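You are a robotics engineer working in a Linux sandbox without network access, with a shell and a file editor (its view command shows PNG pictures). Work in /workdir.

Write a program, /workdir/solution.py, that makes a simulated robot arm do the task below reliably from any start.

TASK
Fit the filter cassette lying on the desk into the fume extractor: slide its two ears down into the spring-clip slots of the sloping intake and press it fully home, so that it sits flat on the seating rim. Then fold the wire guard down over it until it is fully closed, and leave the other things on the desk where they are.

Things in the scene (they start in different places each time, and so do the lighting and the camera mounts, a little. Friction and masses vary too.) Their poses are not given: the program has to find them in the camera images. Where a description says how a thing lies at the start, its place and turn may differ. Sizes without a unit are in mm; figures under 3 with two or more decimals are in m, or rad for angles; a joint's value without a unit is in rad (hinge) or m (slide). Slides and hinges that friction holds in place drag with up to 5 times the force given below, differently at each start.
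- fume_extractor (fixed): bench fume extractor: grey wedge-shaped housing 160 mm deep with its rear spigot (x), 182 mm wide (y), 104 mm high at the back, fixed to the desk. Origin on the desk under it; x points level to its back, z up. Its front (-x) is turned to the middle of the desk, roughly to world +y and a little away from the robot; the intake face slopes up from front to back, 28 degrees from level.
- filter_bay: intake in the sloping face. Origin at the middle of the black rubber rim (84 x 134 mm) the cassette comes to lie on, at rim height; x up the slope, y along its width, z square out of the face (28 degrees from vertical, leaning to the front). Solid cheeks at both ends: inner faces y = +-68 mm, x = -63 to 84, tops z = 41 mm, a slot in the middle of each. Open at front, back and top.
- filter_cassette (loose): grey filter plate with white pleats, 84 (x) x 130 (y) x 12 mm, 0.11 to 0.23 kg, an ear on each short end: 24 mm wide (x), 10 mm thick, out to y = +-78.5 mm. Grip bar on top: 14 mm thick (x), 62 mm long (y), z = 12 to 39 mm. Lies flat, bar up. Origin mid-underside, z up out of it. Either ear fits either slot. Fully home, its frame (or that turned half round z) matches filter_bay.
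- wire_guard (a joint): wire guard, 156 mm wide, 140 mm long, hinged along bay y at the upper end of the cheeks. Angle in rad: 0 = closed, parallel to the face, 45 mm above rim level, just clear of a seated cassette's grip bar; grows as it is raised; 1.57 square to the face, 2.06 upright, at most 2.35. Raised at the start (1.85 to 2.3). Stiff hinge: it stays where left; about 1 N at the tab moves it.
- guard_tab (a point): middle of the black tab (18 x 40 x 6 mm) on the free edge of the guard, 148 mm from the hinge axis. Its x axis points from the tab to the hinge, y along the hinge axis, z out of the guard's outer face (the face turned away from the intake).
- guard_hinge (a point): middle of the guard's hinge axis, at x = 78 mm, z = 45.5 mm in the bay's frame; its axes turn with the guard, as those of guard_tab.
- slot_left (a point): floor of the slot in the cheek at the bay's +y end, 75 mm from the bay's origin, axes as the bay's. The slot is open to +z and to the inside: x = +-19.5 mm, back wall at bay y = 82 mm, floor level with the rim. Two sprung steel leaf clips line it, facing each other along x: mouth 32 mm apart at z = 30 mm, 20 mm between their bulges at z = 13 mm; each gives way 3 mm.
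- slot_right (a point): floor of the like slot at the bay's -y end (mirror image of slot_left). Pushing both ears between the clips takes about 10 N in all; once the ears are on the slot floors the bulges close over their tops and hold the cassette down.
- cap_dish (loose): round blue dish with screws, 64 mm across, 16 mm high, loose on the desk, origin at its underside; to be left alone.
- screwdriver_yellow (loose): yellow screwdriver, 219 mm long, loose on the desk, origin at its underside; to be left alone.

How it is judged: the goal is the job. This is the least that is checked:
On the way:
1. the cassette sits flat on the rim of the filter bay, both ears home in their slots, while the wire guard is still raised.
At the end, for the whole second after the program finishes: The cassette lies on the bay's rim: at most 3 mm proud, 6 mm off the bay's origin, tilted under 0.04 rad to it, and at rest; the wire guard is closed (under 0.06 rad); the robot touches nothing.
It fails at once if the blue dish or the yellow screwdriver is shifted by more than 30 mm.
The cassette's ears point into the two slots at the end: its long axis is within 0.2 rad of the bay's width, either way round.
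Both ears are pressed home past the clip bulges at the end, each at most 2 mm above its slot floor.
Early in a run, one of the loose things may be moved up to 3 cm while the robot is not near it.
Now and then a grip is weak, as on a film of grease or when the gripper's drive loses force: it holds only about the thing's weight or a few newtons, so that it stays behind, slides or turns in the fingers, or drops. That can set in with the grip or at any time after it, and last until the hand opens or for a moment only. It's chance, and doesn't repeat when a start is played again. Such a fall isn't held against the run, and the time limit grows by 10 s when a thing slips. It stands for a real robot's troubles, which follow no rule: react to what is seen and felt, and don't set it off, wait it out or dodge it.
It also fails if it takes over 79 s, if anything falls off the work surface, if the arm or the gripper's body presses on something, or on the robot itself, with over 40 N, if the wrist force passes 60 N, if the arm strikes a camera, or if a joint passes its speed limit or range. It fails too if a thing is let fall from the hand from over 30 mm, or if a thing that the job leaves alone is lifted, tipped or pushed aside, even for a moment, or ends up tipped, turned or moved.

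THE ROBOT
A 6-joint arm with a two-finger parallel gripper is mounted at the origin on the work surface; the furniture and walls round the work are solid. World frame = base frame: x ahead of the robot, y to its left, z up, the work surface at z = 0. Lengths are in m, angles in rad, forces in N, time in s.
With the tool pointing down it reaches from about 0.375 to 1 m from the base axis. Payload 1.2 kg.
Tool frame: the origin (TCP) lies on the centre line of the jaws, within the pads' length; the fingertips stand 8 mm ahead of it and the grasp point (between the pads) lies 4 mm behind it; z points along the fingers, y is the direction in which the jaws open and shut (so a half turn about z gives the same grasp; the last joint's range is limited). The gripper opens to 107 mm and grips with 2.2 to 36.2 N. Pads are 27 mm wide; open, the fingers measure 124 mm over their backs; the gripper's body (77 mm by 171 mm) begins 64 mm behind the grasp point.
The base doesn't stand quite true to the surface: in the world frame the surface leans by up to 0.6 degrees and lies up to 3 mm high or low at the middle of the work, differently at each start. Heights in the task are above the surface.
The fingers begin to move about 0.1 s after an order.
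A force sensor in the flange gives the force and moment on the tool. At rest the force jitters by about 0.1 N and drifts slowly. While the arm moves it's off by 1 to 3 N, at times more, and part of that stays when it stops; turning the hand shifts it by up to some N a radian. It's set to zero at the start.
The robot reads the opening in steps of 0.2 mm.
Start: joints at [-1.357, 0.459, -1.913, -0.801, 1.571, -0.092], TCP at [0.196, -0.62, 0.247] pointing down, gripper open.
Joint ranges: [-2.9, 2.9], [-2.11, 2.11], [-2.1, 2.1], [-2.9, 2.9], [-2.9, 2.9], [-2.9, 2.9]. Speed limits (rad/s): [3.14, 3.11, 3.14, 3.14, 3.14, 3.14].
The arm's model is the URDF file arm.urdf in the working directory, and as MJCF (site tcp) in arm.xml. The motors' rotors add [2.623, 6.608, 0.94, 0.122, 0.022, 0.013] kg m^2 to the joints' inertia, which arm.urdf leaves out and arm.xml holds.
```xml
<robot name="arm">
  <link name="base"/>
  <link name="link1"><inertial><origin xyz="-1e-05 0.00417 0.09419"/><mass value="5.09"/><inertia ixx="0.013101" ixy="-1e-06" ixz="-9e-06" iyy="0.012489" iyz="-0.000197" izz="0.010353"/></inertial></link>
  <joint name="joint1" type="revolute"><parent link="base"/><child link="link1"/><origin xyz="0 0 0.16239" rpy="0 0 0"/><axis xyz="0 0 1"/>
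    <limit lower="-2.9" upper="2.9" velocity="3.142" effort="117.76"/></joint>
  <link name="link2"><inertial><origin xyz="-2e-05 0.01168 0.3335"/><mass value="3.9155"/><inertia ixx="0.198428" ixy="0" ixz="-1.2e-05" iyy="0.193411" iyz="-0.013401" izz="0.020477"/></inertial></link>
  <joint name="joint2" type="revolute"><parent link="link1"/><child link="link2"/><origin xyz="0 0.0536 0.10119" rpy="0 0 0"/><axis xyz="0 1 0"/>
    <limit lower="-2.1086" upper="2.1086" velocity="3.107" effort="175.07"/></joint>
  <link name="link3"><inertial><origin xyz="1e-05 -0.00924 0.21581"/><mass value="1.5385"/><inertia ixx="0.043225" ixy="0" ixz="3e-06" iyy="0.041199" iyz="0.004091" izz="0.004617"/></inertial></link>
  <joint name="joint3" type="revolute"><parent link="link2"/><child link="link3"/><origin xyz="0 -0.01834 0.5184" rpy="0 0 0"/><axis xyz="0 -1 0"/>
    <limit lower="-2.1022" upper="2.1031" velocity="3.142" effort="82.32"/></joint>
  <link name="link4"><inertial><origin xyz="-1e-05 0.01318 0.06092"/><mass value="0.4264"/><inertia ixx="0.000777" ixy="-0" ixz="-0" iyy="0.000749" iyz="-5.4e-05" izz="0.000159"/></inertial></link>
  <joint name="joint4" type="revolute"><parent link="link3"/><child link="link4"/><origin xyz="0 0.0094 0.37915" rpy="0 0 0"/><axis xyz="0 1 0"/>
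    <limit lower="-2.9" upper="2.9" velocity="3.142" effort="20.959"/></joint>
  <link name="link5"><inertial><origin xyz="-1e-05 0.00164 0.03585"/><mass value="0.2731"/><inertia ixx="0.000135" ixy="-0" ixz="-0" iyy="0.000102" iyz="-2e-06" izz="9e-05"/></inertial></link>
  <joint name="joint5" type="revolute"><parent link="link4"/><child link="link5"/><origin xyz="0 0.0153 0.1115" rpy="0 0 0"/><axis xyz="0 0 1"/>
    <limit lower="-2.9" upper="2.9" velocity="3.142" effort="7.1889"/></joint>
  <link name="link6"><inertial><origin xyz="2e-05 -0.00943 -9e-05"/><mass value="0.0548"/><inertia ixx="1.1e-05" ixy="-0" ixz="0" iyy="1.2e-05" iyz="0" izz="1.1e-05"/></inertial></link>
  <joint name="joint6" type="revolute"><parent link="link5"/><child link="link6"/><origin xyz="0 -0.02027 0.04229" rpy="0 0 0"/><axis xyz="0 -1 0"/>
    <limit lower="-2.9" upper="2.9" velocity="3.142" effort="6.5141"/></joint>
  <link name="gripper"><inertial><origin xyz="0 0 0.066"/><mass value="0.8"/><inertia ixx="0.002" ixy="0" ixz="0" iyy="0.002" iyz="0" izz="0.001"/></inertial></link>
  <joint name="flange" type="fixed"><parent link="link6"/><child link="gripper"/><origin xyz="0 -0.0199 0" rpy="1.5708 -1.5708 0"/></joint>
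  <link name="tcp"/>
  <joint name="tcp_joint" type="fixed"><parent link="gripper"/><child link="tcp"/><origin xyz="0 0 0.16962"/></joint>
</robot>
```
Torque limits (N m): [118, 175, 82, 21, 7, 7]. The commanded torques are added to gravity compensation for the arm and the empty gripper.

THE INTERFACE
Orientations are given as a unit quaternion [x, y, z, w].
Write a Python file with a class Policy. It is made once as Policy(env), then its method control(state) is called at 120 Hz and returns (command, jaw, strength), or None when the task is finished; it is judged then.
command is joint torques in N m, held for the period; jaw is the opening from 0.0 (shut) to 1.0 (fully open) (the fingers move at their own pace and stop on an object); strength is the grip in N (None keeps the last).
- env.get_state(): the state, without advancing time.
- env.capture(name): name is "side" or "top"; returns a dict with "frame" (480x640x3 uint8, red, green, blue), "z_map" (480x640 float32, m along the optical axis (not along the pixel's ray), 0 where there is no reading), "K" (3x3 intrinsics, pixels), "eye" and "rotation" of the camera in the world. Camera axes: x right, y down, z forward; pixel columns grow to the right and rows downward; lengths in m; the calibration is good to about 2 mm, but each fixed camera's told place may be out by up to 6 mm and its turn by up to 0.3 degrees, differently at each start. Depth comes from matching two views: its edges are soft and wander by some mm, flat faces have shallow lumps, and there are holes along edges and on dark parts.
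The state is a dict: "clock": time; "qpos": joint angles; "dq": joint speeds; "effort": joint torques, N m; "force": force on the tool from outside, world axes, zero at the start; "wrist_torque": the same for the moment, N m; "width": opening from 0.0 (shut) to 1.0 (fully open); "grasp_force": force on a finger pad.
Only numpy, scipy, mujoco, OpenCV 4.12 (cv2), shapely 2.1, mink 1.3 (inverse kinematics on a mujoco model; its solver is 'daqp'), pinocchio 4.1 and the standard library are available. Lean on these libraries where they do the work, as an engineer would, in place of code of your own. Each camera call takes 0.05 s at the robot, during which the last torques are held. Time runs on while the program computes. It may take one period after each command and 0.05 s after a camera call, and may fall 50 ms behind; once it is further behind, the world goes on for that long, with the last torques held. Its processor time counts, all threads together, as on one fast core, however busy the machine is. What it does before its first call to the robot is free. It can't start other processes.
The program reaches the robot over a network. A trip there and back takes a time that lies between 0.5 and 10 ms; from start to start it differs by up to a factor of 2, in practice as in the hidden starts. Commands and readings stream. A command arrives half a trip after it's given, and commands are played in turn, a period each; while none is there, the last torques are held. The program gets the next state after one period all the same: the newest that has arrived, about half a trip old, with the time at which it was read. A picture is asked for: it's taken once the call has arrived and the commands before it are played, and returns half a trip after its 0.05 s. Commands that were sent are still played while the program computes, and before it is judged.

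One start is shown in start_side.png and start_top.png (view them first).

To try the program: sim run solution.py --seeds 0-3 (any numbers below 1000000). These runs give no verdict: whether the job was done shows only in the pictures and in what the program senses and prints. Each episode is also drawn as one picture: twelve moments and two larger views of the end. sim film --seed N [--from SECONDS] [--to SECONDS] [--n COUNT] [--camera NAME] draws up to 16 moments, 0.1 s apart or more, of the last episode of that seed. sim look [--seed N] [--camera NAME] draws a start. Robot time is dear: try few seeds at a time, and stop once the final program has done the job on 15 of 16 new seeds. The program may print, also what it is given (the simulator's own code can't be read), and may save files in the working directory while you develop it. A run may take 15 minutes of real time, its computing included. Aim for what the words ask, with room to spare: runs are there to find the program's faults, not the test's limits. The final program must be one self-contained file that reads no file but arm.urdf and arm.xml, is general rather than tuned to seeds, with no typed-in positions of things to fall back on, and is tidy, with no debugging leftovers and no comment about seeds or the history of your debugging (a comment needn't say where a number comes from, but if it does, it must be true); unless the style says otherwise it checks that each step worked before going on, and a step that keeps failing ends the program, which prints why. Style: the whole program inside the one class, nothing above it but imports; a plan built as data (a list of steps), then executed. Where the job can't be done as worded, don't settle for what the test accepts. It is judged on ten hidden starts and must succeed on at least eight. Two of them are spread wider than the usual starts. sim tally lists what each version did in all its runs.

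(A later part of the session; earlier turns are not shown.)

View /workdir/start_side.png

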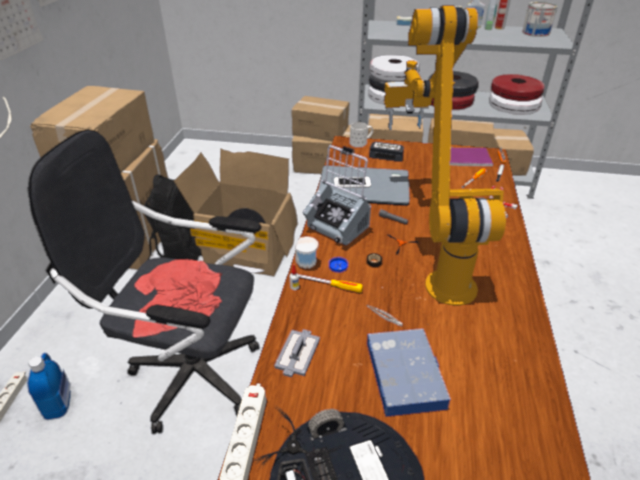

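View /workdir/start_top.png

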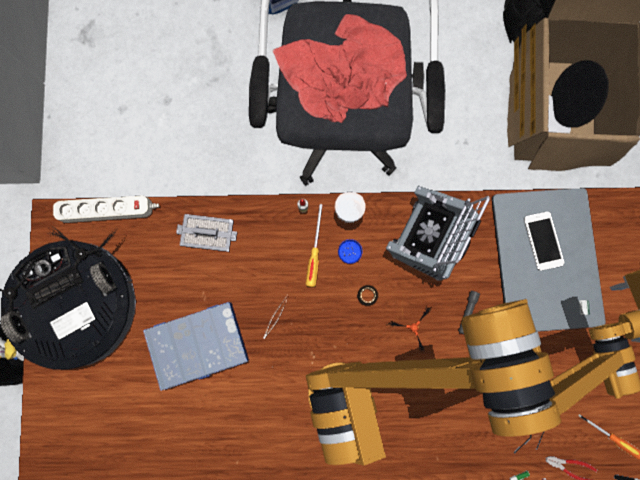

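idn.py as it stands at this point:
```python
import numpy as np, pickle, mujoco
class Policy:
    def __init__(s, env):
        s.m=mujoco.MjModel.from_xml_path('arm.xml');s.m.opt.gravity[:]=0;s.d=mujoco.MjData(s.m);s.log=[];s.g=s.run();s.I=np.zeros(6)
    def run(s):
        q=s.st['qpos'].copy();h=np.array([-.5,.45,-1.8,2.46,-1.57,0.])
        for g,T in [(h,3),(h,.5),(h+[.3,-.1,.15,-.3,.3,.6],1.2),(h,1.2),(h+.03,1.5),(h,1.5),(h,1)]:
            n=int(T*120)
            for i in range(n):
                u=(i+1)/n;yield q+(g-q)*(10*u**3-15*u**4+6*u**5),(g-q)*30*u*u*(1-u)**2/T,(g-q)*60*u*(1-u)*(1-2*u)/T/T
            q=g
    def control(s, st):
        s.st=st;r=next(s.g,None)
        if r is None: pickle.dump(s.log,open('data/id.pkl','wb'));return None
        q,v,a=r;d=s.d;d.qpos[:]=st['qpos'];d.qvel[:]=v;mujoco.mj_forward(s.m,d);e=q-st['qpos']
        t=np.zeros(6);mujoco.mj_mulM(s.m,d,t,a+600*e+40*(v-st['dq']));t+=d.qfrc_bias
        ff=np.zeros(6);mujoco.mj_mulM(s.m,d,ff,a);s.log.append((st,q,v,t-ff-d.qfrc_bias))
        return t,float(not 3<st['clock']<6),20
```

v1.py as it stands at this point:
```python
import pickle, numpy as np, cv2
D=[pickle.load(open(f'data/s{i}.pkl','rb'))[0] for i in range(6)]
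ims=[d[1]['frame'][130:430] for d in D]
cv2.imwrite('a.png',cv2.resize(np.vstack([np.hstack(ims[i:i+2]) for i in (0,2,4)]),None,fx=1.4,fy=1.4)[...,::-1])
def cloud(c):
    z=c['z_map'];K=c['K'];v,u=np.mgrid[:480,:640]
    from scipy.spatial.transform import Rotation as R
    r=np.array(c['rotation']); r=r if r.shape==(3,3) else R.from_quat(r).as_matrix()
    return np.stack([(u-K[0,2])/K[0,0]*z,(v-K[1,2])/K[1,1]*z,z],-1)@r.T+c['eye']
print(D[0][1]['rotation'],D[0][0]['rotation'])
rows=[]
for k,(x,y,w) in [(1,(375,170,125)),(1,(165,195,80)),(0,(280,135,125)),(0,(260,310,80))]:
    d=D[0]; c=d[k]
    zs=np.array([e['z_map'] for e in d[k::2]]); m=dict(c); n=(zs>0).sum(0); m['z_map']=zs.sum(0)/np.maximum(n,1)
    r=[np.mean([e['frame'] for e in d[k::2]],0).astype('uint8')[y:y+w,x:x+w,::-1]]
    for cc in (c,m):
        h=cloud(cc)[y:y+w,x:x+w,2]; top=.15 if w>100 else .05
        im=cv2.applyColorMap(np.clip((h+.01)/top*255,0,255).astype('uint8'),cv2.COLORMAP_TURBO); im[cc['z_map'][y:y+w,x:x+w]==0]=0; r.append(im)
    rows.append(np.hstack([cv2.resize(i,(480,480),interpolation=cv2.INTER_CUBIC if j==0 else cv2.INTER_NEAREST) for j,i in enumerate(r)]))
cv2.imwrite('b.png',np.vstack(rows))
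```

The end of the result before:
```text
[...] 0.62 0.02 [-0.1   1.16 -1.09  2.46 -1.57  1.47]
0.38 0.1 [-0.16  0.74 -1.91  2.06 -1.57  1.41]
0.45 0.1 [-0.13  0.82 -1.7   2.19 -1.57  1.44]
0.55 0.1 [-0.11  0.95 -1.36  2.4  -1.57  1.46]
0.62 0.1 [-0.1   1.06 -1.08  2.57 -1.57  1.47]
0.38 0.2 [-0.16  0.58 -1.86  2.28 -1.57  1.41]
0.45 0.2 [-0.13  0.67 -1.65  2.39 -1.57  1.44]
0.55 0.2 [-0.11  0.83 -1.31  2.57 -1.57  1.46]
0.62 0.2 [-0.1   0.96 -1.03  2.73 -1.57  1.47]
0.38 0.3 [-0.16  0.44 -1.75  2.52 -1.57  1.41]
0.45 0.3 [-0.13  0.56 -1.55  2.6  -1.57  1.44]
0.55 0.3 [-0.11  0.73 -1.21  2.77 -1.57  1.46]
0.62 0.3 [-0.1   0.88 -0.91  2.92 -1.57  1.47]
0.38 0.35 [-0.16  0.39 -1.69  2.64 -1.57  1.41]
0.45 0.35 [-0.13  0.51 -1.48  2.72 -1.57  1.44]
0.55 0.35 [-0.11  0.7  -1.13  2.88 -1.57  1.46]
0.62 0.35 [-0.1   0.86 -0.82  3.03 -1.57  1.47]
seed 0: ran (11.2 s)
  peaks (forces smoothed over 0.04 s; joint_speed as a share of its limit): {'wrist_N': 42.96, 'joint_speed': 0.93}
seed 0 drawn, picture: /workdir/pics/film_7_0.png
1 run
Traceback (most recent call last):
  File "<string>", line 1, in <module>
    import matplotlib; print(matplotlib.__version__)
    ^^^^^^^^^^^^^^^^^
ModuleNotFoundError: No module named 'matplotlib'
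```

```bash
cd /workdir; cat > plot.py <<'E'
import numpy as np,cv2
def plot(t,panels,f='a.png',W=1500,H=170):
    out=[];cols=[(0,0,220),(0,150,0),(220,0,0),(0,150,200),(200,0,200),(0,0,0)]
    for name,y in panels:
        y=np.array(y,float).reshape(len(t),-1);im=np.full((H,W,3),255,'u1');lo,hi=y.min(),y.max()+1e-9
        X=lambda a:(a-t[0])/(t[-1]-t[0])*(W-1);Y=lambda a:(H-8)-(a-lo)/(hi-lo)*(H-16)
        for s in range(int(t[0])+1,int(t[-1])+1):cv2.line(im,(int(X(s)),0),(int(X(s)),H),(225,)*3);cv2.putText(im,str(s),(int(X(s)),H-2),0,.35,(90,)*3)
        cv2.line(im,(0,int(np.clip(Y(0),-5,999))),(W,int(np.clip(Y(0),-5,999))),(190,)*3)
        for k in range(y.shape[1]):cv2.polylines(im,[np.c_[X(t),Y(y[:,k])].astype('i4')],False,cols[k],1,16)
        cv2.putText(im,'%s [%.4g, %.4g]'%(name,lo,hi),(5,14),0,.5,(0,0,0));im[-1]=0;out.append(im)
    cv2.imwrite(f,np.vstack(out))
E
cat > p1.py <<'E'
import pickle,numpy as np;from plot import plot
L=pickle.load(open('data/id.pkl','rb'));g=lambda k:np.array([l[0][k] for l in L]);t=g('clock')
e=np.array([l[1] for l in L])-g('qpos');fb=np.array([l[3] for l in L])
plot(t,[('e',e),('dq',g('dq'))]+[('fb%d'%i,fb[:,i]) for i in range(6)]+[('F',g('force')),('w',g('width'))])
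print(t[:8])
E
python p1.py
```

View /workdir/a.png

View /workdir/pics/film_7_0.png

```text
[0.     0.0083 0.0167 0.025  0.0333 0.0417 0.05   0.0583]
```

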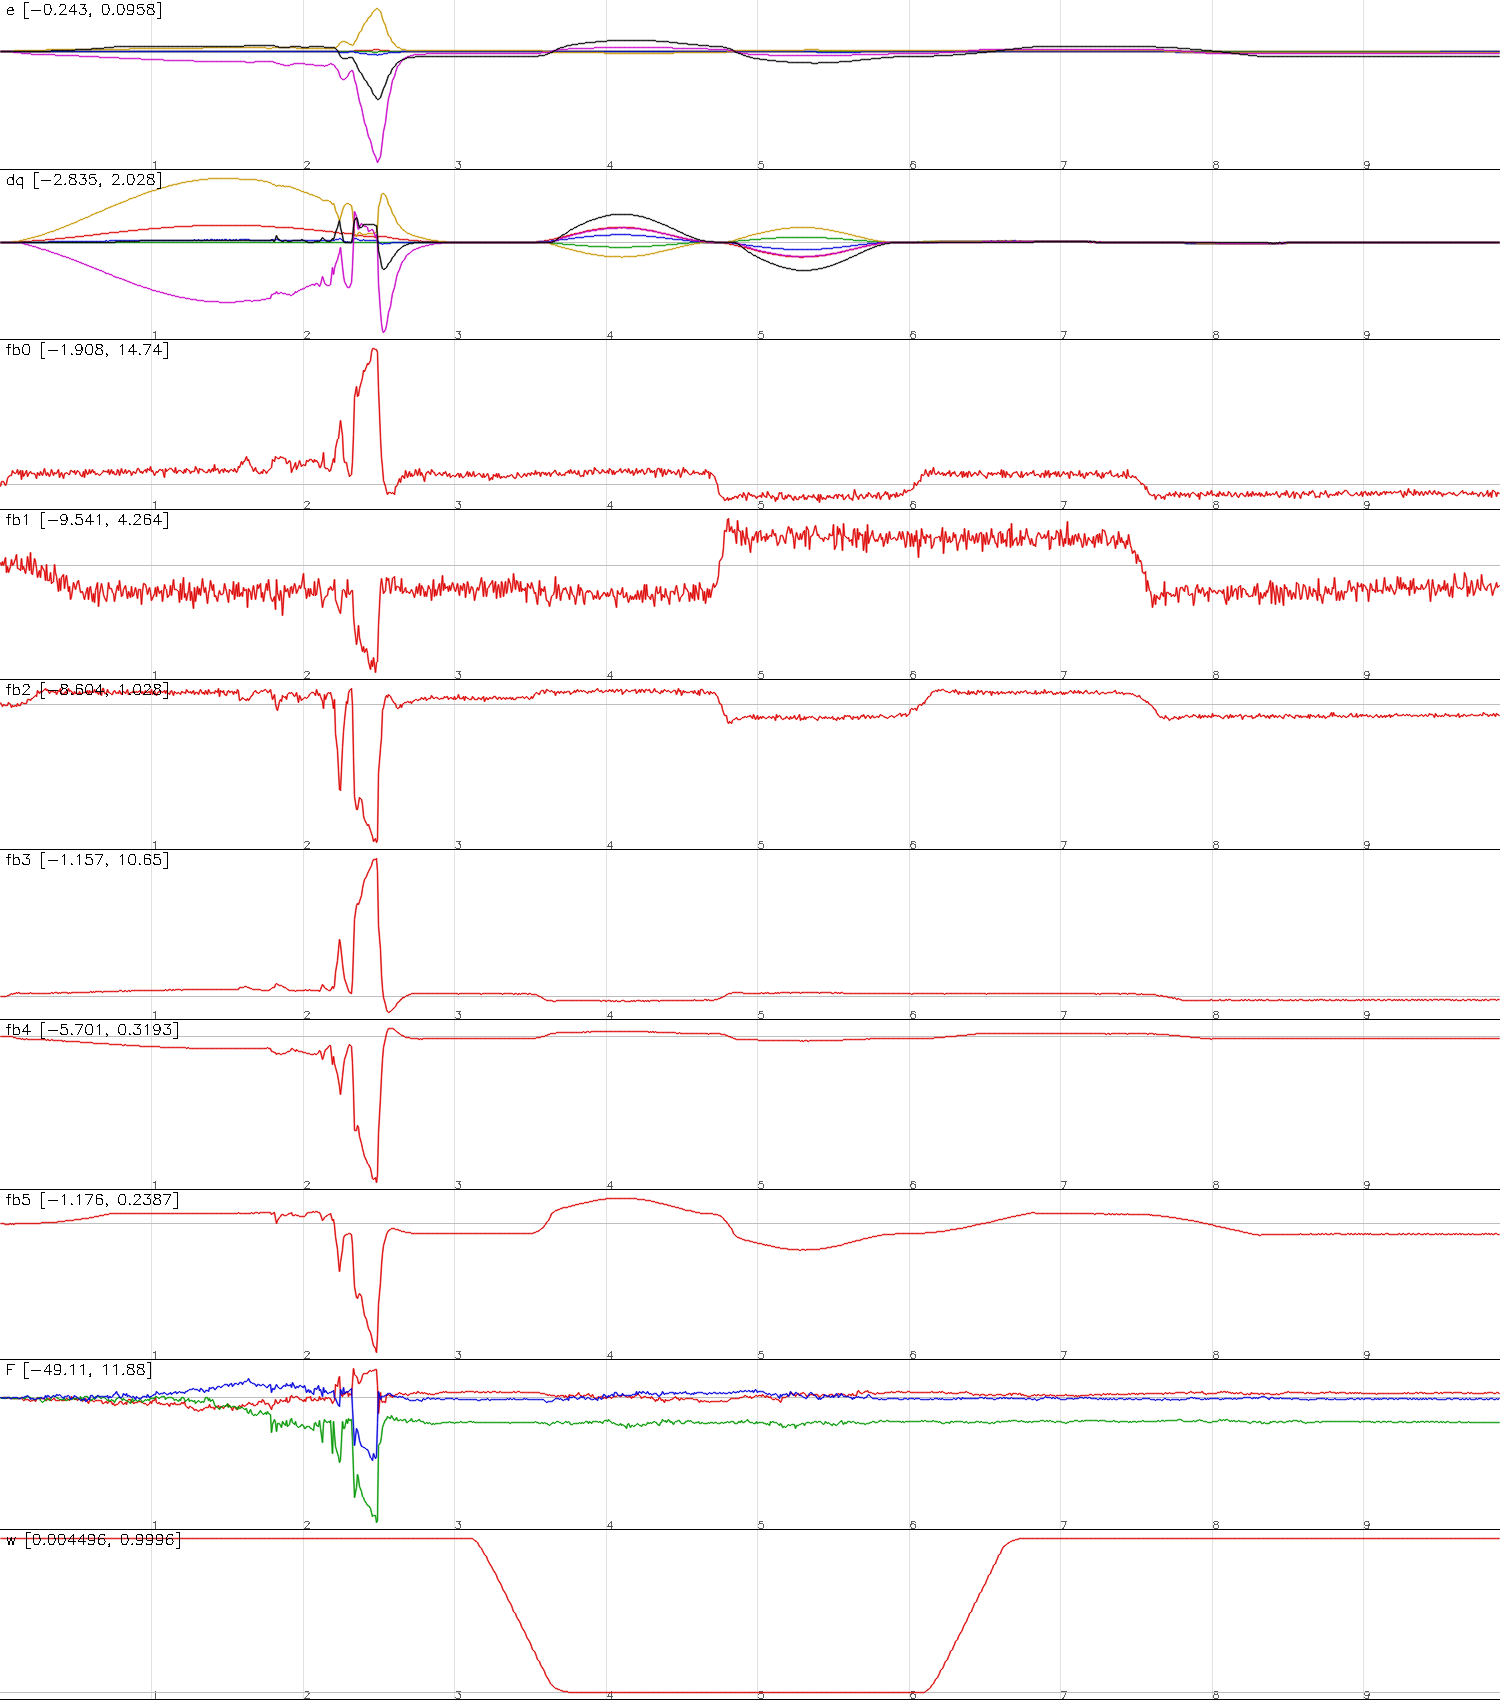

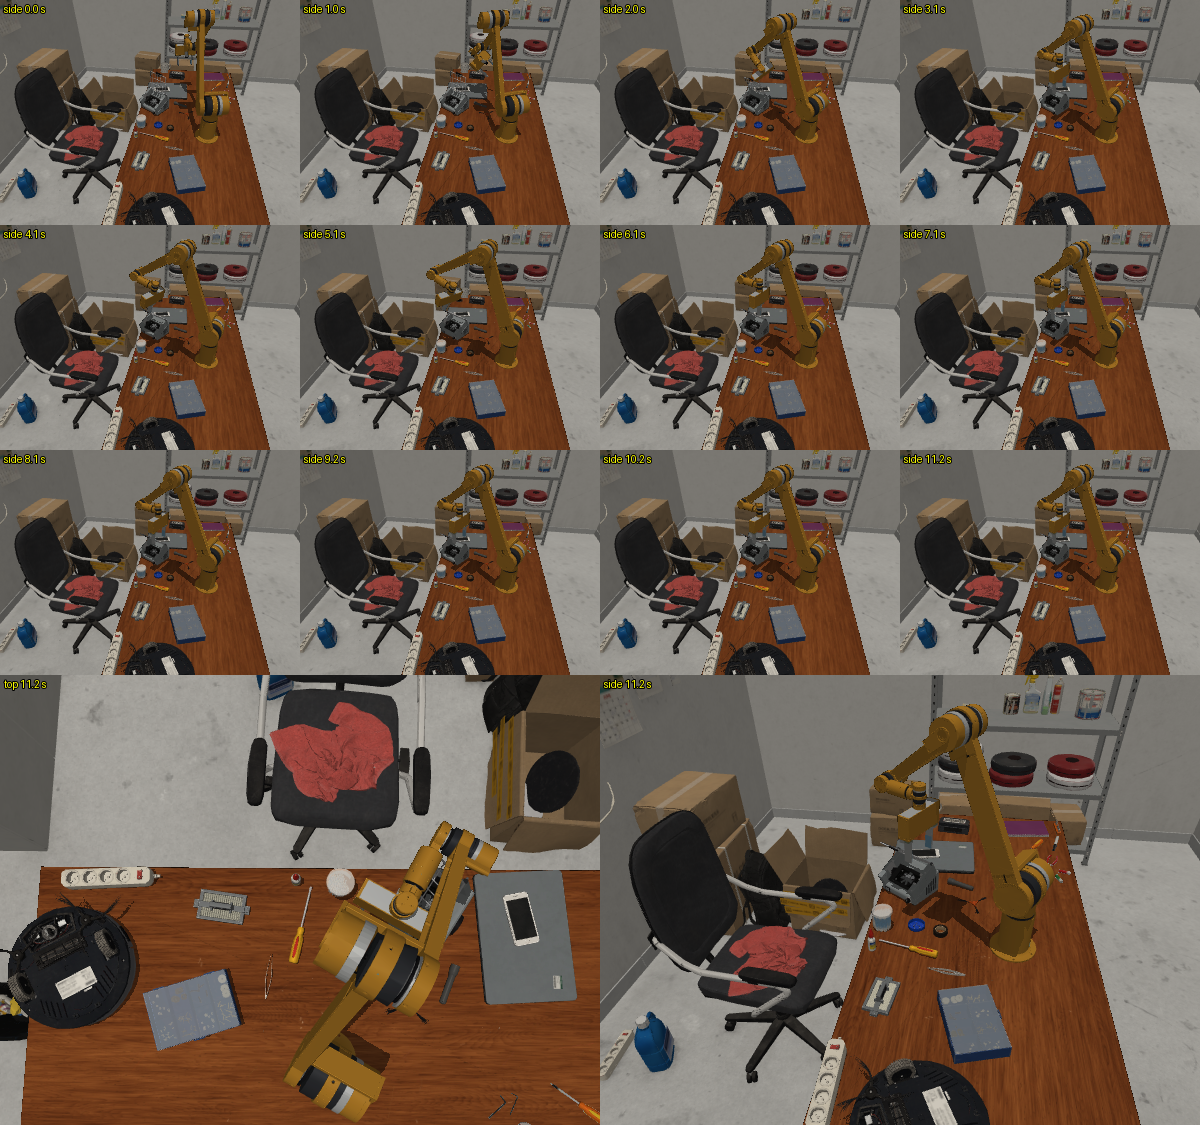

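```bash
cd /workdir; cat > solution.py <<'E'
from collections import Counter, deque
from itertools import product
from types import SimpleNamespace

import cv2
import mink
import mujoco
import numpy as np
from scipy.interpolate import BSpline
from scipy.spatial.transform import Rotation


class Policy:
    """Fits the filter cassette into the fume extractor and closes the guard.

    The cameras are good to about a centimetre and the fit needs 3 mm, so each
    thing is found by sight and then located by touch.

    Poses are 4x4 matrices, lengths in m. The "hand" frame lies between the
    fingertips, x along the jaws' travel and z back towards the wrist. Steps and
    motions are generators that yield once per control period.
    """

    class Failed(Exception):
        """A step did not have its intended effect."""

    # Arm and gripper
    DT = 1 / 120
    KP, KD, KI = 800.0, 42.0, 3000.0
    DRY_FRICTION = np.array([1.0, 1.9, 0.65, 0.22, 0.09, 0.085])
    VISCOUS_FRICTION = np.array([0.6, 0.6, 0.3, 0.15, 0.17, 0.14])
    INTEGRAL_LIMIT = np.array([4.0, 6.0, 3.0, 1.2, 0.5, 0.25])
    TORQUE_LIMIT = np.array([80.0, 110.0, 55.0, 15.0, 5.0, 5.0])
    PUSH_STIFFNESS = 3000.0
    JOINT_SPEED = 2.4
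    FOLDED = np.array([0.15, -1.75, 2.7, -np.pi / 2, 0.0])  # joints 2 to 6
    HAND_TO_TCP = np.array([[0, 1, 0, 0], [1, 0, 0, 0], [0, 0, -1, 0.008], [0, 0, 0, 1.0]])
    OPENING, FINGER_HALF_WIDTH, FINGER_THICKNESS = 0.107, 0.0135, 0.0085
    GRIP_FORCE, TOUCH_FORCE, PRESS_FORCE = 36.0, 4.0, 26.0

    # Extractor, in the bay's frame
    SLOPE, RIM_ABOVE_DESK = np.radians(28), 0.073
    CHEEK_Y, CHEEK_TOP, SLOT_X = 0.068, 0.041, 0.0195
    HINGE_X, HINGE_Z, TAB_RADIUS, TAB_HALF_THICKNESS = 0.078, 0.0455, 0.148, 0.003
    GUARD_MAX = 2.35

    # Cassette, in its own frame
    PLATE_X, PLATE_Y, PLATE_TOP, EAR_Y = 0.042, 0.065, 0.012, 0.0785
    BAR_THICKNESS, BAR_LENGTH, BAR_TOP = 0.014, 0.062, 0.039
    GRIP_Z = 0.015  # height of the fingertips while they hold the bar

    def __init__(self, env):
        self.env = env
        self.model = mujoco.MjModel.from_xml_path("arm.xml")
        self.model.opt.gravity[:] = 0
        self.data = mujoco.MjData(self.model)
        self.ik_state = mink.Configuration(self.model)
        self.ik_task = mink.FrameTask("tcp", "site", position_cost=1.0, orientation_cost=0.3)
        self.ik_limits = [mink.ConfigurationLimit(self.model, min_distance_from_limits=0.03)]
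        cv2.setNumThreads(1)

        self.forces = deque(maxlen=12)
        self.sense(env.get_state())
        self.q_ref = self.state["qpos"].copy()
        self.last_q_ref, self.last_dq_ref = self.q_ref, np.zeros(6)
        self.integral = np.zeros(6)
        self.parked = np.r_[self.q_ref[0], self.FOLDED]
        self.soft_axis = None
        self.resting = False
        self.jaw, self.strength = self.OPENING, self.GRIP_FORCE

        self.camera_shift = {"top": np.zeros(3), "side": np.zeros(3)}
        self.bay_seen = {}
        self.bay = self.cassette = self.free_spot = None

        # Each row: a step, and the step to resume from if its check fails.
        plan = [
            (self.find_bay, self.find_bay),
            (self.feel_bay, self.feel_bay),
            (self.find_cassette, self.find_cassette),
            (self.centre_cassette, self.find_cassette),
            (self.lift_cassette, self.find_cassette),
            (self.carry_cassette, self.find_cassette),
            (self.insert_cassette, self.find_cassette),
            (self.press_home, self.find_cassette),
            (self.close_guard, self.close_guard),
        ]
        self.program = self.execute(plan)

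    def execute(self, plan):
        steps = [step for step, _ in plan]
        failures = Counter()
        index = 0
        while index < len(plan):
            step, resume = plan[index]
            try:
                yield from step()
                index += 1
            except self.Failed as reason:
                print(f"{self.state['clock']:.1f} s: {step.__name__} failed: {reason}")
                failures[step] += 1
                if failures[step] == 3:
                    print(f"Giving up: {step.__name__} keeps failing.")
                    return
                index = steps.index(resume)
        print("Cassette seated and guard closed.")

    def control(self, state):
        self.sense(state)
        try:
            next(self.program)
        except StopIteration:
            return None
        return self.torques(), self.jaw / self.OPENING, self.strength

    # ------------------------------------------------------------------ steps

    def find_bay(self):
        top, side = yield from self.look()
        in_top, match = self.match_intake(top, self.match_housing(top))
        if match < 0.6:
            raise self.Failed("the extractor's intake is not in sight")
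        in_side, _ = self.match_intake(side, in_top)
        self.bay_seen = {"top": in_top[:3, 3], "side": in_side[:3, 3]}
        self.bay = in_top.copy()
        self.bay[:3, 3] = (in_top[:3, 3] + in_side[:3, 3]) / 2

    def feel_bay(self):
        """Touches the far cheek's top, its inner face and its slot's front wall."""
        if self.q_ref[4] > 0:
            # The work is too near the base for the outstretched wrist.
            yield from self.travel([self.parked])
        self.jaw = 0.0
        top, x, inside = self.CHEEK_TOP, -0.040, self.CHEEK_TOP - 0.006
        face_y = self.CHEEK_Y - self.FINGER_HALF_WIDTH
        wall_x = self.FINGER_THICKNESS - self.SLOT_X

        above = self.at_bay(x, 0.076, top + 0.018)
        yield from self.approach(above)
        contact = yield from self.touch(-self.bay[:3, 2], 0.036)
        self.correct_bay(contact, 2, top)

        yield from self.hop(self.at_bay(x, face_y - 0.015, inside), 0.012)
        contact = yield from self.touch(self.bay[:3, 1], 0.034)
        self.correct_bay(contact, 1, face_y)

        yield from self.glide(self.at_bay(x, face_y - 0.004, top + 0.004))
        yield from self.hop(self.at_bay(0, face_y + 0.008, inside), 0.004)
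        contact = yield from self.touch(-self.bay[:3, 0], 0.030)
        self.correct_bay(contact, 0, wall_x)
        yield from self.glide(self.at_bay(-0.004, face_y + 0.008, top + 0.012))

        for name, seen in self.bay_seen.items():
            self.camera_shift[name] = self.bay[:3, 3] - seen

    def find_cassette(self):
        found = None
        if self.cassette is None:
            found = self.match_cassette(*(yield from self.look()))
        if found is None:
            yield from self.park()
            found = self.match_cassette(*(yield from self.look()))
        if found is None:
            raise self.Failed("no cassette lying bar up is in sight")
        self.cassette = self.easier_turn(found)
        if self.free_spot is None:
            self.free_spot = self.cassette

    def centre_cassette(self):
        """Feels the plate's height and pinches the bar's ends to centre it lengthwise."""
        self.jaw = 0.098
        astride = self.cassette @ self.pose(z=self.PLATE_TOP + 0.012, yaw=np.pi / 2)
        astride = self.easier_turn(astride)
        yield from self.approach(astride @ self.pose(z=0.028))
        contact = yield from self.touch(-astride[:3, 2], 0.056, speed=0.035)
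        yield from self.glide(contact @ self.pose(z=self.GRIP_Z - self.PLATE_TOP))
        yield from self.set_jaws(0.045, 12.0)
        span, centred = self.width, self.hand.copy()
        yield from self.set_jaws(0.085)
        if abs(span - self.BAR_LENGTH) > 0.004:
            raise self.Failed("the bar is not between the fingers")
        self.cassette = self.easier_turn(centred @ self.pose(z=-self.GRIP_Z, yaw=np.pi / 2))

    def lift_cassette(self):
        grip = self.cassette @ self.pose(z=self.GRIP_Z)
        yield from self.travel([self.solve(grip)])
        yield from self.set_jaws(0.0, self.GRIP_FORCE)
        self.check_held()
        yield from self.glide(grip @ self.pose(z=0.025), self.check_held)

    def carry_cassette(self):
        entry = self.at_bay(0, 0, self.CHEEK_TOP + self.GRIP_Z + 0.014)
        yield from self.approach(entry, self.check_held)

    def insert_cassette(self):
        contact = yield from self.touch(-self.bay[:3, 2], 0.075, self.PRESS_FORCE, 0.03)
        proud = self.in_bay(contact)[2] - self.GRIP_Z
        if proud > 0.022:
            yield from self.put_back()
            raise self.Failed(f"the cassette stopped {proud * 1000:.0f} mm above the rim")
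        yield from self.set_jaws(0.04)

    def press_home(self):
        """Presses on the plate beside both ears, which also measures how it sits."""
        astride = self.easier_turn(self.bay @ self.pose(z=self.PLATE_TOP, yaw=np.pi / 2))
        yield from self.glide(self.at_bay(0, 0, 0.062))
        self.jaw = 0.088
        yield from self.travel([self.solve(astride @ self.pose(z=0.05))])
        yield from self.glide(astride @ self.pose(z=0.025))
        contact = yield from self.touch(-self.bay[:3, 2], 0.045, self.PRESS_FORCE + 4, 0.03)
        proud = self.in_bay(contact)[2] - self.PLATE_TOP
        yield from self.glide(astride @ self.pose(z=0.05))
        if abs(proud) > 0.002:
            raise self.Failed(f"the plate is {proud * 1000:.1f} mm off its seated height")

    def close_guard(self):
        """Reaches over the guard and sweeps its tab round the hinge to the stop."""
        self.jaw = 0.0
        sideways = self.easier_turn(self.bay @ self.pose(yaw=np.pi / 2))
        turn = np.linalg.inv(self.bay) @ sideways
        behind, nearly_shut = self.GUARD_MAX + 0.07, 0.08
        on_tab, clear = self.TAB_RADIUS - 0.002, self.TAB_RADIUS + 0.06

        def at_guard(angle, radius):
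            return self.guard_pusher(angle, radius) @ turn

        over = [(1.0, clear), (1.7, clear), (behind, clear), (behind, on_tab)]
        yield from self.travel([self.solve(at_guard(*place)) for place in over])
        yield from self.follow(lambda u: at_guard(behind + u * (nearly_shut - behind), on_tab), 4.0)
        contact = yield from self.touch(-self.bay[:3, 2], 0.025, 8.0, 0.02)
        gap = self.in_bay(contact)[2] - self.HINGE_Z - self.TAB_HALF_THICKNESS
        yield from self.glide(contact @ self.pose(z=0.06))
        if abs(gap) > 0.004:
            raise self.Failed(f"the tab stopped {gap * 1000:.1f} mm off its closed height")
        yield from self.wait(0.2)

    # ---------------------------------------------------- parts of the steps

    def check_held(self):
        if abs(self.width - self.BAR_THICKNESS) > 0.004:
            raise self.Failed("the bar is not in the grip")

    def put_back(self):
        """Returns the held cassette to where it first lay, for a fresh grip."""
        yield from self.glide(self.hand @ self.pose(z=0.04), self.check_held)
        yield from self.approach(self.free_spot @ self.pose(z=self.GRIP_Z + 0.03), self.check_held)
        yield from self.touch(-self.free_spot[:3, 2], 0.045, 6.0, 0.03)
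        yield from self.set_jaws(0.06)

    def correct_bay(self, contact, axis, expected):
        """Shifts the bay along one of its axes so that a contact lies where it should."""
        self.bay[:3, 3] += self.bay[:3, axis] * (self.in_bay(contact)[axis] - expected)

    def guard_pusher(self, angle, radius):
        """Hand pose whose fingertips' front edge lies on the guard's outer face.

        The hand goes from upright to square with the bay as the guard closes.
        High up it also leans towards the base, which keeps joint 4 in range.
        """
        edge = (self.pose(x=self.HINGE_X, z=self.HINGE_Z, pitch=angle)
                @ [-radius, 0, self.TAB_HALF_THICKNESS, 1])
        raised = angle / self.GUARD_MAX
        tilted = self.pose(*edge[:3], pitch=self.SLOPE * raised, roll=0.25 * raised)
        return self.bay @ tilted @ self.pose(x=self.FINGER_HALF_WIDTH)

    # --------------------------------------------------------------- geometry

    @staticmethod
    def pose(x=0.0, y=0.0, z=0.0, yaw=0.0, pitch=0.0, roll=0.0):
        matrix = np.eye(4)
        matrix[:3, :3] = Rotation.from_euler("ZYX", [yaw, pitch, roll]).as_matrix()
        matrix[:3, 3] = x, y, z
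        return matrix

    @staticmethod
    def to_local(frame, points):
        return (points - frame[:3, 3]) @ frame[:3, :3]

    def at_bay(self, x, y, z):
        return self.bay @ self.pose(x, y, z)

    def in_bay(self, pose):
        return self.to_local(self.bay, pose[:3, 3])

    def solve(self, hand):
        """Joint angles for a hand pose, in the arm's present posture."""
        self.ik_task.set_target(mink.SE3.from_matrix(hand @ self.HAND_TO_TCP))
        self.ik_state.update(np.r_[self.q_ref[:5], np.clip(self.wrist_turn(hand), -2.8, 2.8)])
        for _ in range(40):
            step = mink.solve_ik(self.ik_state, [self.ik_task], 1.0, "daqp", 1e-8,
                                 limits=self.ik_limits)
            size = np.abs(step).max()
            self.ik_state.integrate_inplace(step, 0.3 / max(size, 0.3))
            if size < 1e-5:
                break
        if np.linalg.norm(self.ik_task.compute_error(self.ik_state)) > 0.01:
            raise self.Failed(f"{hand[:3, 3].round(3)} is out of reach")
        return self.ik_state.q

    @staticmethod
    def wrist_turn(hand):
        """Rough angle of joint 6 for a hand pose, with the wrist folded."""
        return np.angle(1j * complex(*hand[:2, 3]) / complex(*hand[:2, 0]) * -1)

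    def easier_turn(self, pose):
        """Of a pose and its half turn, the one nearer the middle of joint 6's range."""
        return min(pose, pose @ self.pose(yaw=np.pi), key=lambda p: abs(self.wrist_turn(p)))

    # ---------------------------------------------------------------- motions

    def ramp(self, duration):
        """Minimum-jerk progress from 0 to 1, one value per period."""
        u = np.linspace(0, 1, int(duration / self.DT) + 2)[1:]
        return u ** 3 * (10 - 15 * u + 6 * u ** 2)

    def wait(self, duration):
        for _ in range(round(duration / self.DT)):
            yield

    def follow(self, path, duration, check=None):
        for u in self.ramp(duration):
            self.q_ref = self.solve(path(u))
            yield
        if check:
            check()

    def travel(self, corners, check=None):
        """Joint-space spline that rounds off the given postures and ends on the last."""
        points = np.array([self.q_ref, *corners])
        degree = min(3, len(corners))
        knots = np.r_[[0] * degree, np.linspace(0, 1, len(points) - degree + 1), [1] * degree]
        spline = BSpline(knots, points, degree)
        speed = np.diff(spline(self.ramp(1.0)), axis=0) / self.DT
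        acceleration = np.diff(speed, axis=0) / self.DT
        duration = max(0.25, np.abs(speed).max() / self.JOINT_SPEED,
                       np.sqrt((np.abs(acceleration) / [3.5, 3.5, 4, 7, 7, 12]).max()))
        for self.q_ref in spline(self.ramp(duration)):
            yield
        if check:
            check()

    def glide(self, hand, check=None):
        """A short, nearly straight move."""
        yield from self.travel([self.solve(hand)], check)

    def hop(self, hand, clearance):
        """Moves up, across and down, along the hand's own z."""
        rise = self.to_local(self.hand, hand[:3, 3])[2]
        corners = [self.hand @ self.pose(z=max(rise, 0) + clearance),
                   hand @ self.pose(z=max(-rise, 0) + clearance)]
        up, across = map(self.solve, corners)
        yield from self.travel([up, across, across, self.solve(hand)])

    def overhead(self, hand):
        """Posture drawn back along the fingers to a height clear of the desk's clutter."""
        return self.solve(hand @ self.pose(z=max(0.18 - hand[2, 3], 0.04)))

    def approach(self, hand, check=None):
        """Rises, crosses the desk and comes down on a pose."""
        arrive = self.overhead(hand)
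        if np.allclose(self.q_ref, self.parked):
            leave = [np.r_[arrive[0], self.FOLDED]] * 2
        else:
            leave = [self.overhead(self.hand)]
        yield from self.travel([*leave, arrive, self.solve(hand)], check)

    def park(self):
        """Takes the open hand over the guard and out of the cameras' way."""
        if not np.allclose(self.q_ref, self.parked):
            yield from self.set_jaws(max(self.jaw, 0.05))
            high = np.r_[self.q_ref[0], self.FOLDED]
            yield from self.travel([self.overhead(self.hand), high, high, self.parked])

    def touch(self, direction, reach, force=TOUCH_FORCE, speed=0.02):
        """Advances until resisted with a force, eases off and returns the hand's pose there."""
        yield from self.wait(0.15)
        unloaded = np.mean(self.forces, axis=0)
        target = self.hand_at(self.q_ref)
        if direction @ target[:3, 2] < -0.9:
            self.soft_axis = direction
        try:
            advance = pace = 0.0
            while advance < reach:
                load = (unloaded - np.mean(list(self.forces)[-2:], axis=0)) @ direction
                if load > force:
                    break
                pace = min(speed, pace + 0.2 * self.DT)
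                advance += pace * self.DT
                target[:3, 3] += direction * pace * self.DT
                self.q_ref = self.solve(target)
                yield
            else:
                raise self.Failed("felt nothing where a surface should be")
            target[:3, 3] += direction * ((self.hand[:3, 3] - target[:3, 3]) @ direction)
            yield from self.glide(target)
        finally:
            self.soft_axis = None
        return target

    def set_jaws(self, opening, strength=None):
        """Orders an opening and waits for the fingers to stop."""
        self.jaw, self.strength = opening, strength or self.strength
        yield from self.wait(0.15)
        for _ in range(20):
            before = self.width
            yield from self.wait(0.08)
            if abs(self.width - before) < 0.0003:
                return

    # ------------------------------------------------------------------ servo

    def hand_at(self, q):
        self.ik_state.update(q)
        tcp = self.ik_state.get_transform_frame_to_world("tcp", "site").as_matrix()
        return tcp @ np.linalg.inv(self.HAND_TO_TCP)

    def sense(self, state):
        self.state = state
        self.hand = self.hand_at(state["qpos"])
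        self.width = state["width"] * self.OPENING
        self.forces.append(state["force"])

    def torques(self):
        """Computed-torque PID on q_ref; a plain spring along soft_axis, if there is one."""
        if self.resting:
            return np.zeros(6)
        dq_ref = (self.q_ref - self.last_q_ref) / self.DT
        ddq_ref = np.clip((dq_ref - self.last_dq_ref) / self.DT, -12, 12)
        error = self.last_q_ref - self.state["qpos"]
        self.last_q_ref, self.last_dq_ref = self.q_ref, dq_ref

        self.data.qpos[:], self.data.qvel[:] = self.state["qpos"], dq_ref
        mujoco.mj_forward(self.model, self.data)
        torque = (self.data.qfrc_bias + self.VISCOUS_FRICTION * dq_ref
                  + self.DRY_FRICTION * np.tanh(dq_ref / 0.005))
        if self.soft_axis is not None:
            jacobian = np.zeros((6, 6))
            mujoco.mj_jacSite(self.model, self.data, jacobian[:3], jacobian[3:], 0)
            lever = self.soft_axis @ jacobian[:3]
            lag = lever @ error
            error = error - lag * np.linalg.solve(jacobian, np.r_[self.soft_axis, 0, 0, 0])
            torque += self.PUSH_STIFFNESS * lag * lever

        self.integral = np.clip(self.integral + self.inertia(self.KI * self.DT * error),
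                                -self.INTEGRAL_LIMIT, self.INTEGRAL_LIMIT)
        torque += self.integral + self.inertia(
            ddq_ref + self.KP * error + self.KD * (dq_ref - self.state["dq"]))
        return np.clip(torque, -self.TORQUE_LIMIT, self.TORQUE_LIMIT)

    def inertia(self, acceleration):
        torque = np.zeros(6)
        mujoco.mj_mulM(self.model, self.data, torque, acceleration)
        return torque

    # ----------------------------------------------------------------- vision

    def look(self):
        """Top and side views. Joint friction holds the arm while the servo is not running."""
        yield from self.wait(0.15)
        self.resting = True
        yield
        self.resting = False
        return self.view("top"), self.view("side")

    def view(self, name):
        """Averages a few pictures into colours, world points and heights above the desk."""
        shots = [self.env.capture(name) for _ in range(3)]
        depths = np.array([shot["z_map"] for shot in shots])
        depth = depths.sum(0) / np.maximum((depths > 0).sum(0), 1)
        rgb = np.mean([shot["frame"] for shot in shots], axis=0, dtype=np.float32)
        lab = cv2.cvtColor(rgb / 255, cv2.COLOR_RGB2Lab)
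        eye = shots[0]["eye"] + self.camera_shift[name]
        projection = shots[0]["K"] @ Rotation.from_quat(shots[0]["rotation"]).as_matrix().T
        rows, columns = np.indices(depth.shape)
        points = np.dstack([columns * depth, rows * depth, depth]) @ np.linalg.inv(projection).T + eye
        valid = (depth > 0) & (np.hypot(points[..., 0], points[..., 1]) < 0.85)

        low = valid & (np.abs(points[..., 2]) < 0.03)
        desk_hue = np.median(lab[low][:, 1:], axis=0)
        desk_coloured = lab[..., 1:] @ desk_hue > 0.5 * desk_hue @ desk_hue
        desk, _ = self.fit_plane(points[low & desk_coloured][::7])
        height = points[..., 2] - points[..., :2] @ desk[:2] - desk[2]
        return SimpleNamespace(lab=lab, eye=eye, projection=projection, points=points, valid=valid,
                               desk=desk, desk_coloured=desk_coloured, height=height)

    @staticmethod
    def fit_plane(points):
        """Trimmed fit of z = a x + b y + c; returns (a, b, c) and the mean misfit."""
        design = np.c_[points[:, :2], np.ones(len(points))]
        keep = np.ones(len(points), bool)
        for _ in range(4):
            plane = np.linalg.lstsq(design[keep], points[keep, 2], rcond=None)[0]
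            misfit = np.abs(design @ plane - points[:, 2])
            keep = misfit <= 3 * np.median(misfit)
        return plane, misfit.mean()

    @staticmethod
    def sample(view, image, frame, points):
        """Image values at points given in a frame."""
        rays = (points @ frame[:3, :3].T + frame[:3, 3] - view.eye) @ view.projection.T
        pixels = (rays[:, :2] / rays[:, 2:]).astype(np.float32)
        return cv2.remap(image, pixels[None], None, cv2.INTER_LINEAR)[0]

    @staticmethod
    def search(score, span):
        """Coarse-to-fine grid search for the (x, y, yaw) offset with the best score."""
        best, step = np.zeros(3), np.array([0.004, 0.004, 0.07])
        for spans in [span] + [(1, 1, 1)] * 5:
            grid = best + step * np.array(list(product(*(range(-n, n + 1) for n in spans))))
            best = max(grid, key=score)
            step = step * 0.55
        return best, score(best)

    def match_housing(self, view):
        """Rough bay pose: the sloping face and its cheeks matched against a height map."""
        cell, cells, half = 0.005, 340, 24
        index = np.floor(view.points[view.valid][:, :2] / cell).astype(int) + cells // 2
        heights = np.zeros((cells, cells), np.float32)
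        np.maximum.at(heights, tuple(index.T), np.minimum(view.height[view.valid], 0.2).astype(np.float32))
        heights = cv2.morphologyEx(heights, cv2.MORPH_CLOSE, np.ones((3, 3)))
        u, v = np.mgrid[-half:half + 1, -half:half + 1] * cell
        matches = []
        for yaw in np.radians(np.arange(-180, -29, 7.5)):
            back = u * np.cos(yaw) + v * np.sin(yaw)
            across = np.abs(v * np.cos(yaw) - u * np.sin(yaw))
            face = (across < 0.06) & (np.abs(back) < 0.04)
            cheeks = (np.abs(across - 0.079) < 0.007) & (np.abs(back + 0.02) < 0.05)
            ahead = (across < 0.05) & (np.abs(back + 0.085) < 0.01)
            expected = (self.RIM_ABOVE_DESK + back * np.tan(self.SLOPE)
                        + cheeks * self.CHEEK_TOP / np.cos(self.SLOPE)) * ~ahead
            mask = (face | cheeks | ahead).astype(np.float32)
            cost = cv2.matchTemplate(heights, expected.astype(np.float32), cv2.TM_SQDIFF, mask=mask)
            lowest, _, (column, row), _ = cv2.minMaxLoc(cost)
            matches.append((lowest / mask.sum(), row, column, yaw))
        _, row, column, yaw = min(matches)
        x, y = (np.array([row, column]) + half + 0.5 - cells // 2) * cell
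        return self.pose(x, y, yaw=yaw)

    def match_intake(self, view, guess):
        """Bay pose and correlation from the black intake, its fan and its four screws."""
        x, y = np.mgrid[-0.051:0.0511:0.0015, -0.054:0.0541:0.0015].reshape(2, -1)
        points = np.c_[x, y, np.zeros_like(x)]

        def inside(margin):
            return np.clip(0.5 + margin / 0.004, 0, 1)

        pattern = (inside(np.abs(x) - self.PLATE_X) + 0.8 * inside(0.028 - np.hypot(x, y))
                   + inside(0.0045 - np.hypot(np.abs(x) - 0.022, np.abs(y) - 0.045)))
        lightness = np.minimum(view.lab[..., 0], 50)
        start = np.r_[guess[:2, 3], np.arctan2(guess[1, 0], guess[0, 0])]

        def place(offset):
            px, py, yaw = start + offset
            return self.pose(px, py, view.desk @ [px, py, 1] + self.RIM_ABOVE_DESK, yaw, -self.SLOPE)

        def score(offset):
            seen = self.sample(view, lightness, place(offset), points)
            return cv2.matchTemplate(seen, pattern.astype(np.float32), cv2.TM_CCOEFF_NORMED).item()

        offset, match = self.search(score, (5, 5, 1))
        return place(offset), match

    def match_cassette(self, top, side):
        """Cassette pose, or None: a bar-sized ridge on a flat plate with the right outline."""
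        height = np.where(top.valid, top.height, 0).astype(np.float32)
        height = np.where(top.valid, height, cv2.morphologyEx(height, cv2.MORPH_CLOSE, np.ones((9, 9))))
        disc = cv2.getStructuringElement(cv2.MORPH_ELLIPSE, (13, 13))
        ridges = cv2.morphologyEx(cv2.GaussianBlur(height, (0, 0), 0.8), cv2.MORPH_TOPHAT, disc)
        mask = (ridges > 0.011) & top.valid & ~top.desk_coloured & (height < 0.2)
        count, labels, stats, _ = cv2.connectedComponentsWithStats(mask.astype(np.uint8))
        best, best_contrast = None, 2.5
        for label in range(1, count):
            if not 50 < stats[label, cv2.CC_STAT_AREA] < 400:
                continue
            ridge = top.points[labels == label]
            variances, axes = np.linalg.eigh(np.cov(ridge[:, :2].T))
            if variances[0] > 0.009 ** 2 or not 0.011 ** 2 < variances[1] < 0.026 ** 2:
                continue
            guess = self.pose(*ridge.mean(0) - [0, 0, 0.032], np.arctan2(axes[1, 0], axes[0, 0]))
            found, contrast = self.match_plate(top, side, guess)
            if contrast > best_contrast:
                best, best_contrast = found, contrast
        return best

    def match_plate(self, top, side, frame):
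        """Refines a cassette pose, the plane from depth and the rest from the outline."""
        cloud = np.vstack([view.points[view.valid] for view in (top, side)])
        cloud = cloud[np.abs(cloud - frame[:3, 3]).max(1) < 0.1]
        quarter = ([(self.PLATE_X, y, 1, 0) for y in np.arange(0.002, 0.063, 0.004)]
                   + [(x, self.PLATE_Y, 0, 1) for x in np.arange(0.017, 0.04, 0.004)]
                   + [(x, self.EAR_Y, 0, 1) for x in (0.002, 0.006)])
        outline = np.vstack([np.array(quarter) * (signs * 2) for signs in product((1, -1), repeat=2)])
        edge = np.c_[outline[:, :2], np.full(len(outline), self.PLATE_TOP - 0.003)]
        outward = np.c_[outline[:, 2:], np.zeros(len(outline))] * 0.003

        def score(offset):
            moved = frame @ self.pose(*offset[:2], yaw=offset[2])
            jump = (self.sample(top, top.lab, moved, edge + outward)
                    - self.sample(top, top.lab, moved, edge - outward))
            return np.sqrt(np.linalg.norm(jump * [0.5, 1, 1], axis=1)).mean()

        for span in (3, 3, 2), (1, 1, 1):
            local = self.to_local(frame, cloud)
            x, y, z = np.abs(local - [0, 0, self.PLATE_TOP]).T
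            plate = (x < 0.036) & (y < 0.058) & (z < 0.035) & ((x > 0.017) | (y > 0.042))
            if plate.sum() < 200:
                return frame, 0.0
            (a, b, c), misfit = self.fit_plane(local[plate])
            frame = frame @ self.pose(z=c, pitch=-np.arctan(a), roll=np.arctan(b)) @ self.pose(z=-self.PLATE_TOP)
            if misfit > 0.005 or frame[2, 2] < 0.6:
                return frame, 0.0
            desk_z = top.desk @ [*frame[:2, 3], 1]
            if frame[2, 2] > 0.98 and frame[2, 3] < desk_z + 0.008:
                frame = self.pose(*frame[:2, 3], desk_z, np.arctan2(frame[1, 0], frame[0, 0]))
            offset, contrast = self.search(score, span)
            frame = frame @ self.pose(*offset[:2], yaw=offset[2])
        on_desk = self.sample(top, top.desk_coloured.astype(np.float32), frame, edge - 3 * outward)
        return frame, contrast * (on_desk.mean() < 0.15)
E
cat > tv.py <<'E'
import pickle,numpy as np,time,cv2
from solution import Policy
np.set_printoptions(precision=4,suppress=True,linewidth=150)
class Env:
    def __init__(s,i): s.d,s.st=pickle.load(open(f'data/s{i}.pkl','rb'));s.it={'top':iter(s.d[1::2]),'side':iter(s.d[::2])}
    def get_state(s):return s.st[0]
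    def capture(s,n):return next(s.it[n])
yaw=lambda T:round(np.degrees(np.arctan2(T[1,0],T[0,0])),2)
for i in range(6):
  p=Policy(Env(i))
  mp=p.match_plate
  def w(*a):
      r=mp(*a);print('      cand',r[0][:3,3],yaw(r[0]),r[0][2,2].round(3),r[1]);return r
  p.match_plate=w
  for k in range(2):
    t=[time.process_time()];T=p.view('top');S=p.view('side');t.append(time.process_time())
    g=p.match_housing(T);t.append(time.process_time());a,m=p.match_intake(T,g);b,m2=p.match_intake(S,a);t.append(time.process_time())
    print(i,g[:2,3],yaw(g),a[:3,3],yaw(a),round(m,2),b[:3,3]-a[:3,3],yaw(b),round(m2,2))
    c=p.match_cassette(T,S);t.append(time.process_time());print('   t',np.diff(t))
  p.q_ref=p.parked;print(p.solve(a),p.wrist_turn(a),p.solve(p.easier_turn(c)),p.wrist_turn(p.easier_turn(c)))
  P=T.points;j=T.valid&(abs(P[...,0]-.45)<.08)&(abs(P[...,1]-.02)<.09);print('jar',np.percentile(T.height[j],97))
E
python tv.py
```

```text
0 [ 0.4175 -0.2625] -127.5 [ 0.4142 -0.2623  0.0765] -123.49 0.89 [-0.004   0.0108 -0.0092] -124.34 0.68
      cand [0.4908 0.5786 0.0204] -54.53 0.886 0.0
      cand [0.4815 0.6842 0.0098] -139.68 0.934 0.0
      cand [0.4142 0.2916 0.0067] 172.11 1.0 6.54801969962267
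      cand [0.4012 0.5925 0.0071] -128.23 0.945 0.0
      cand [0.3083 0.5817 0.0606] -55.93 0.979 0.0
      cand [ 0.2178 -0.3504  0.0032] -123.06 1.0 0.0
      cand [0.1766 0.7742 0.0654] -61.8 0.985 0.0
   t [ 0.1583  0.2274 11.4737  0.2012]
0 [ 0.4175 -0.2625] -127.5 [ 0.4142 -0.2623  0.0765] -123.29 0.9 [-0.004  0.011 -0.009] -124.08 0.68
      cand [0.4828 0.681  0.0127] -140.0 0.925 0.0
      cand [ 0.4504 -0.3617  0.139 ] -136.88 0.82 0.0
      cand [0.4141 0.2917 0.0068] 172.06 1.0 6.54491512261546
      cand [0.4014 0.5935 0.0063] -128.42 0.952 0.0
      cand [0.3062 0.5811 0.061 ] -50.75 0.983 0.0
      cand [ 0.2137 -0.3565  0.003 ] -128.31 1.0 0.0
      cand [0.1618 0.7715 0.0625] -51.48 0.966 2.551926680052802
   t [ 0.0398  0.1997 10.5248  0.2009]
Traceback (most recent call last):
  File "/workdir/tv.py", line 20, in <module>
    p.q_ref=p.parked;print(p.solve(a),p.wrist_turn(a),p.solve(p.easier_turn(c)),p.wrist_turn(p.easier_turn(c)))
                           ~~~~~~~^^^
  File "/workdir/solution.py", line 297, in solve
    raise self.Failed(f"{hand[:3, 3].round(3)} is out of reach")
solution.Policy.Failed: [ 0.414 -0.262  0.076] is out of reach
```

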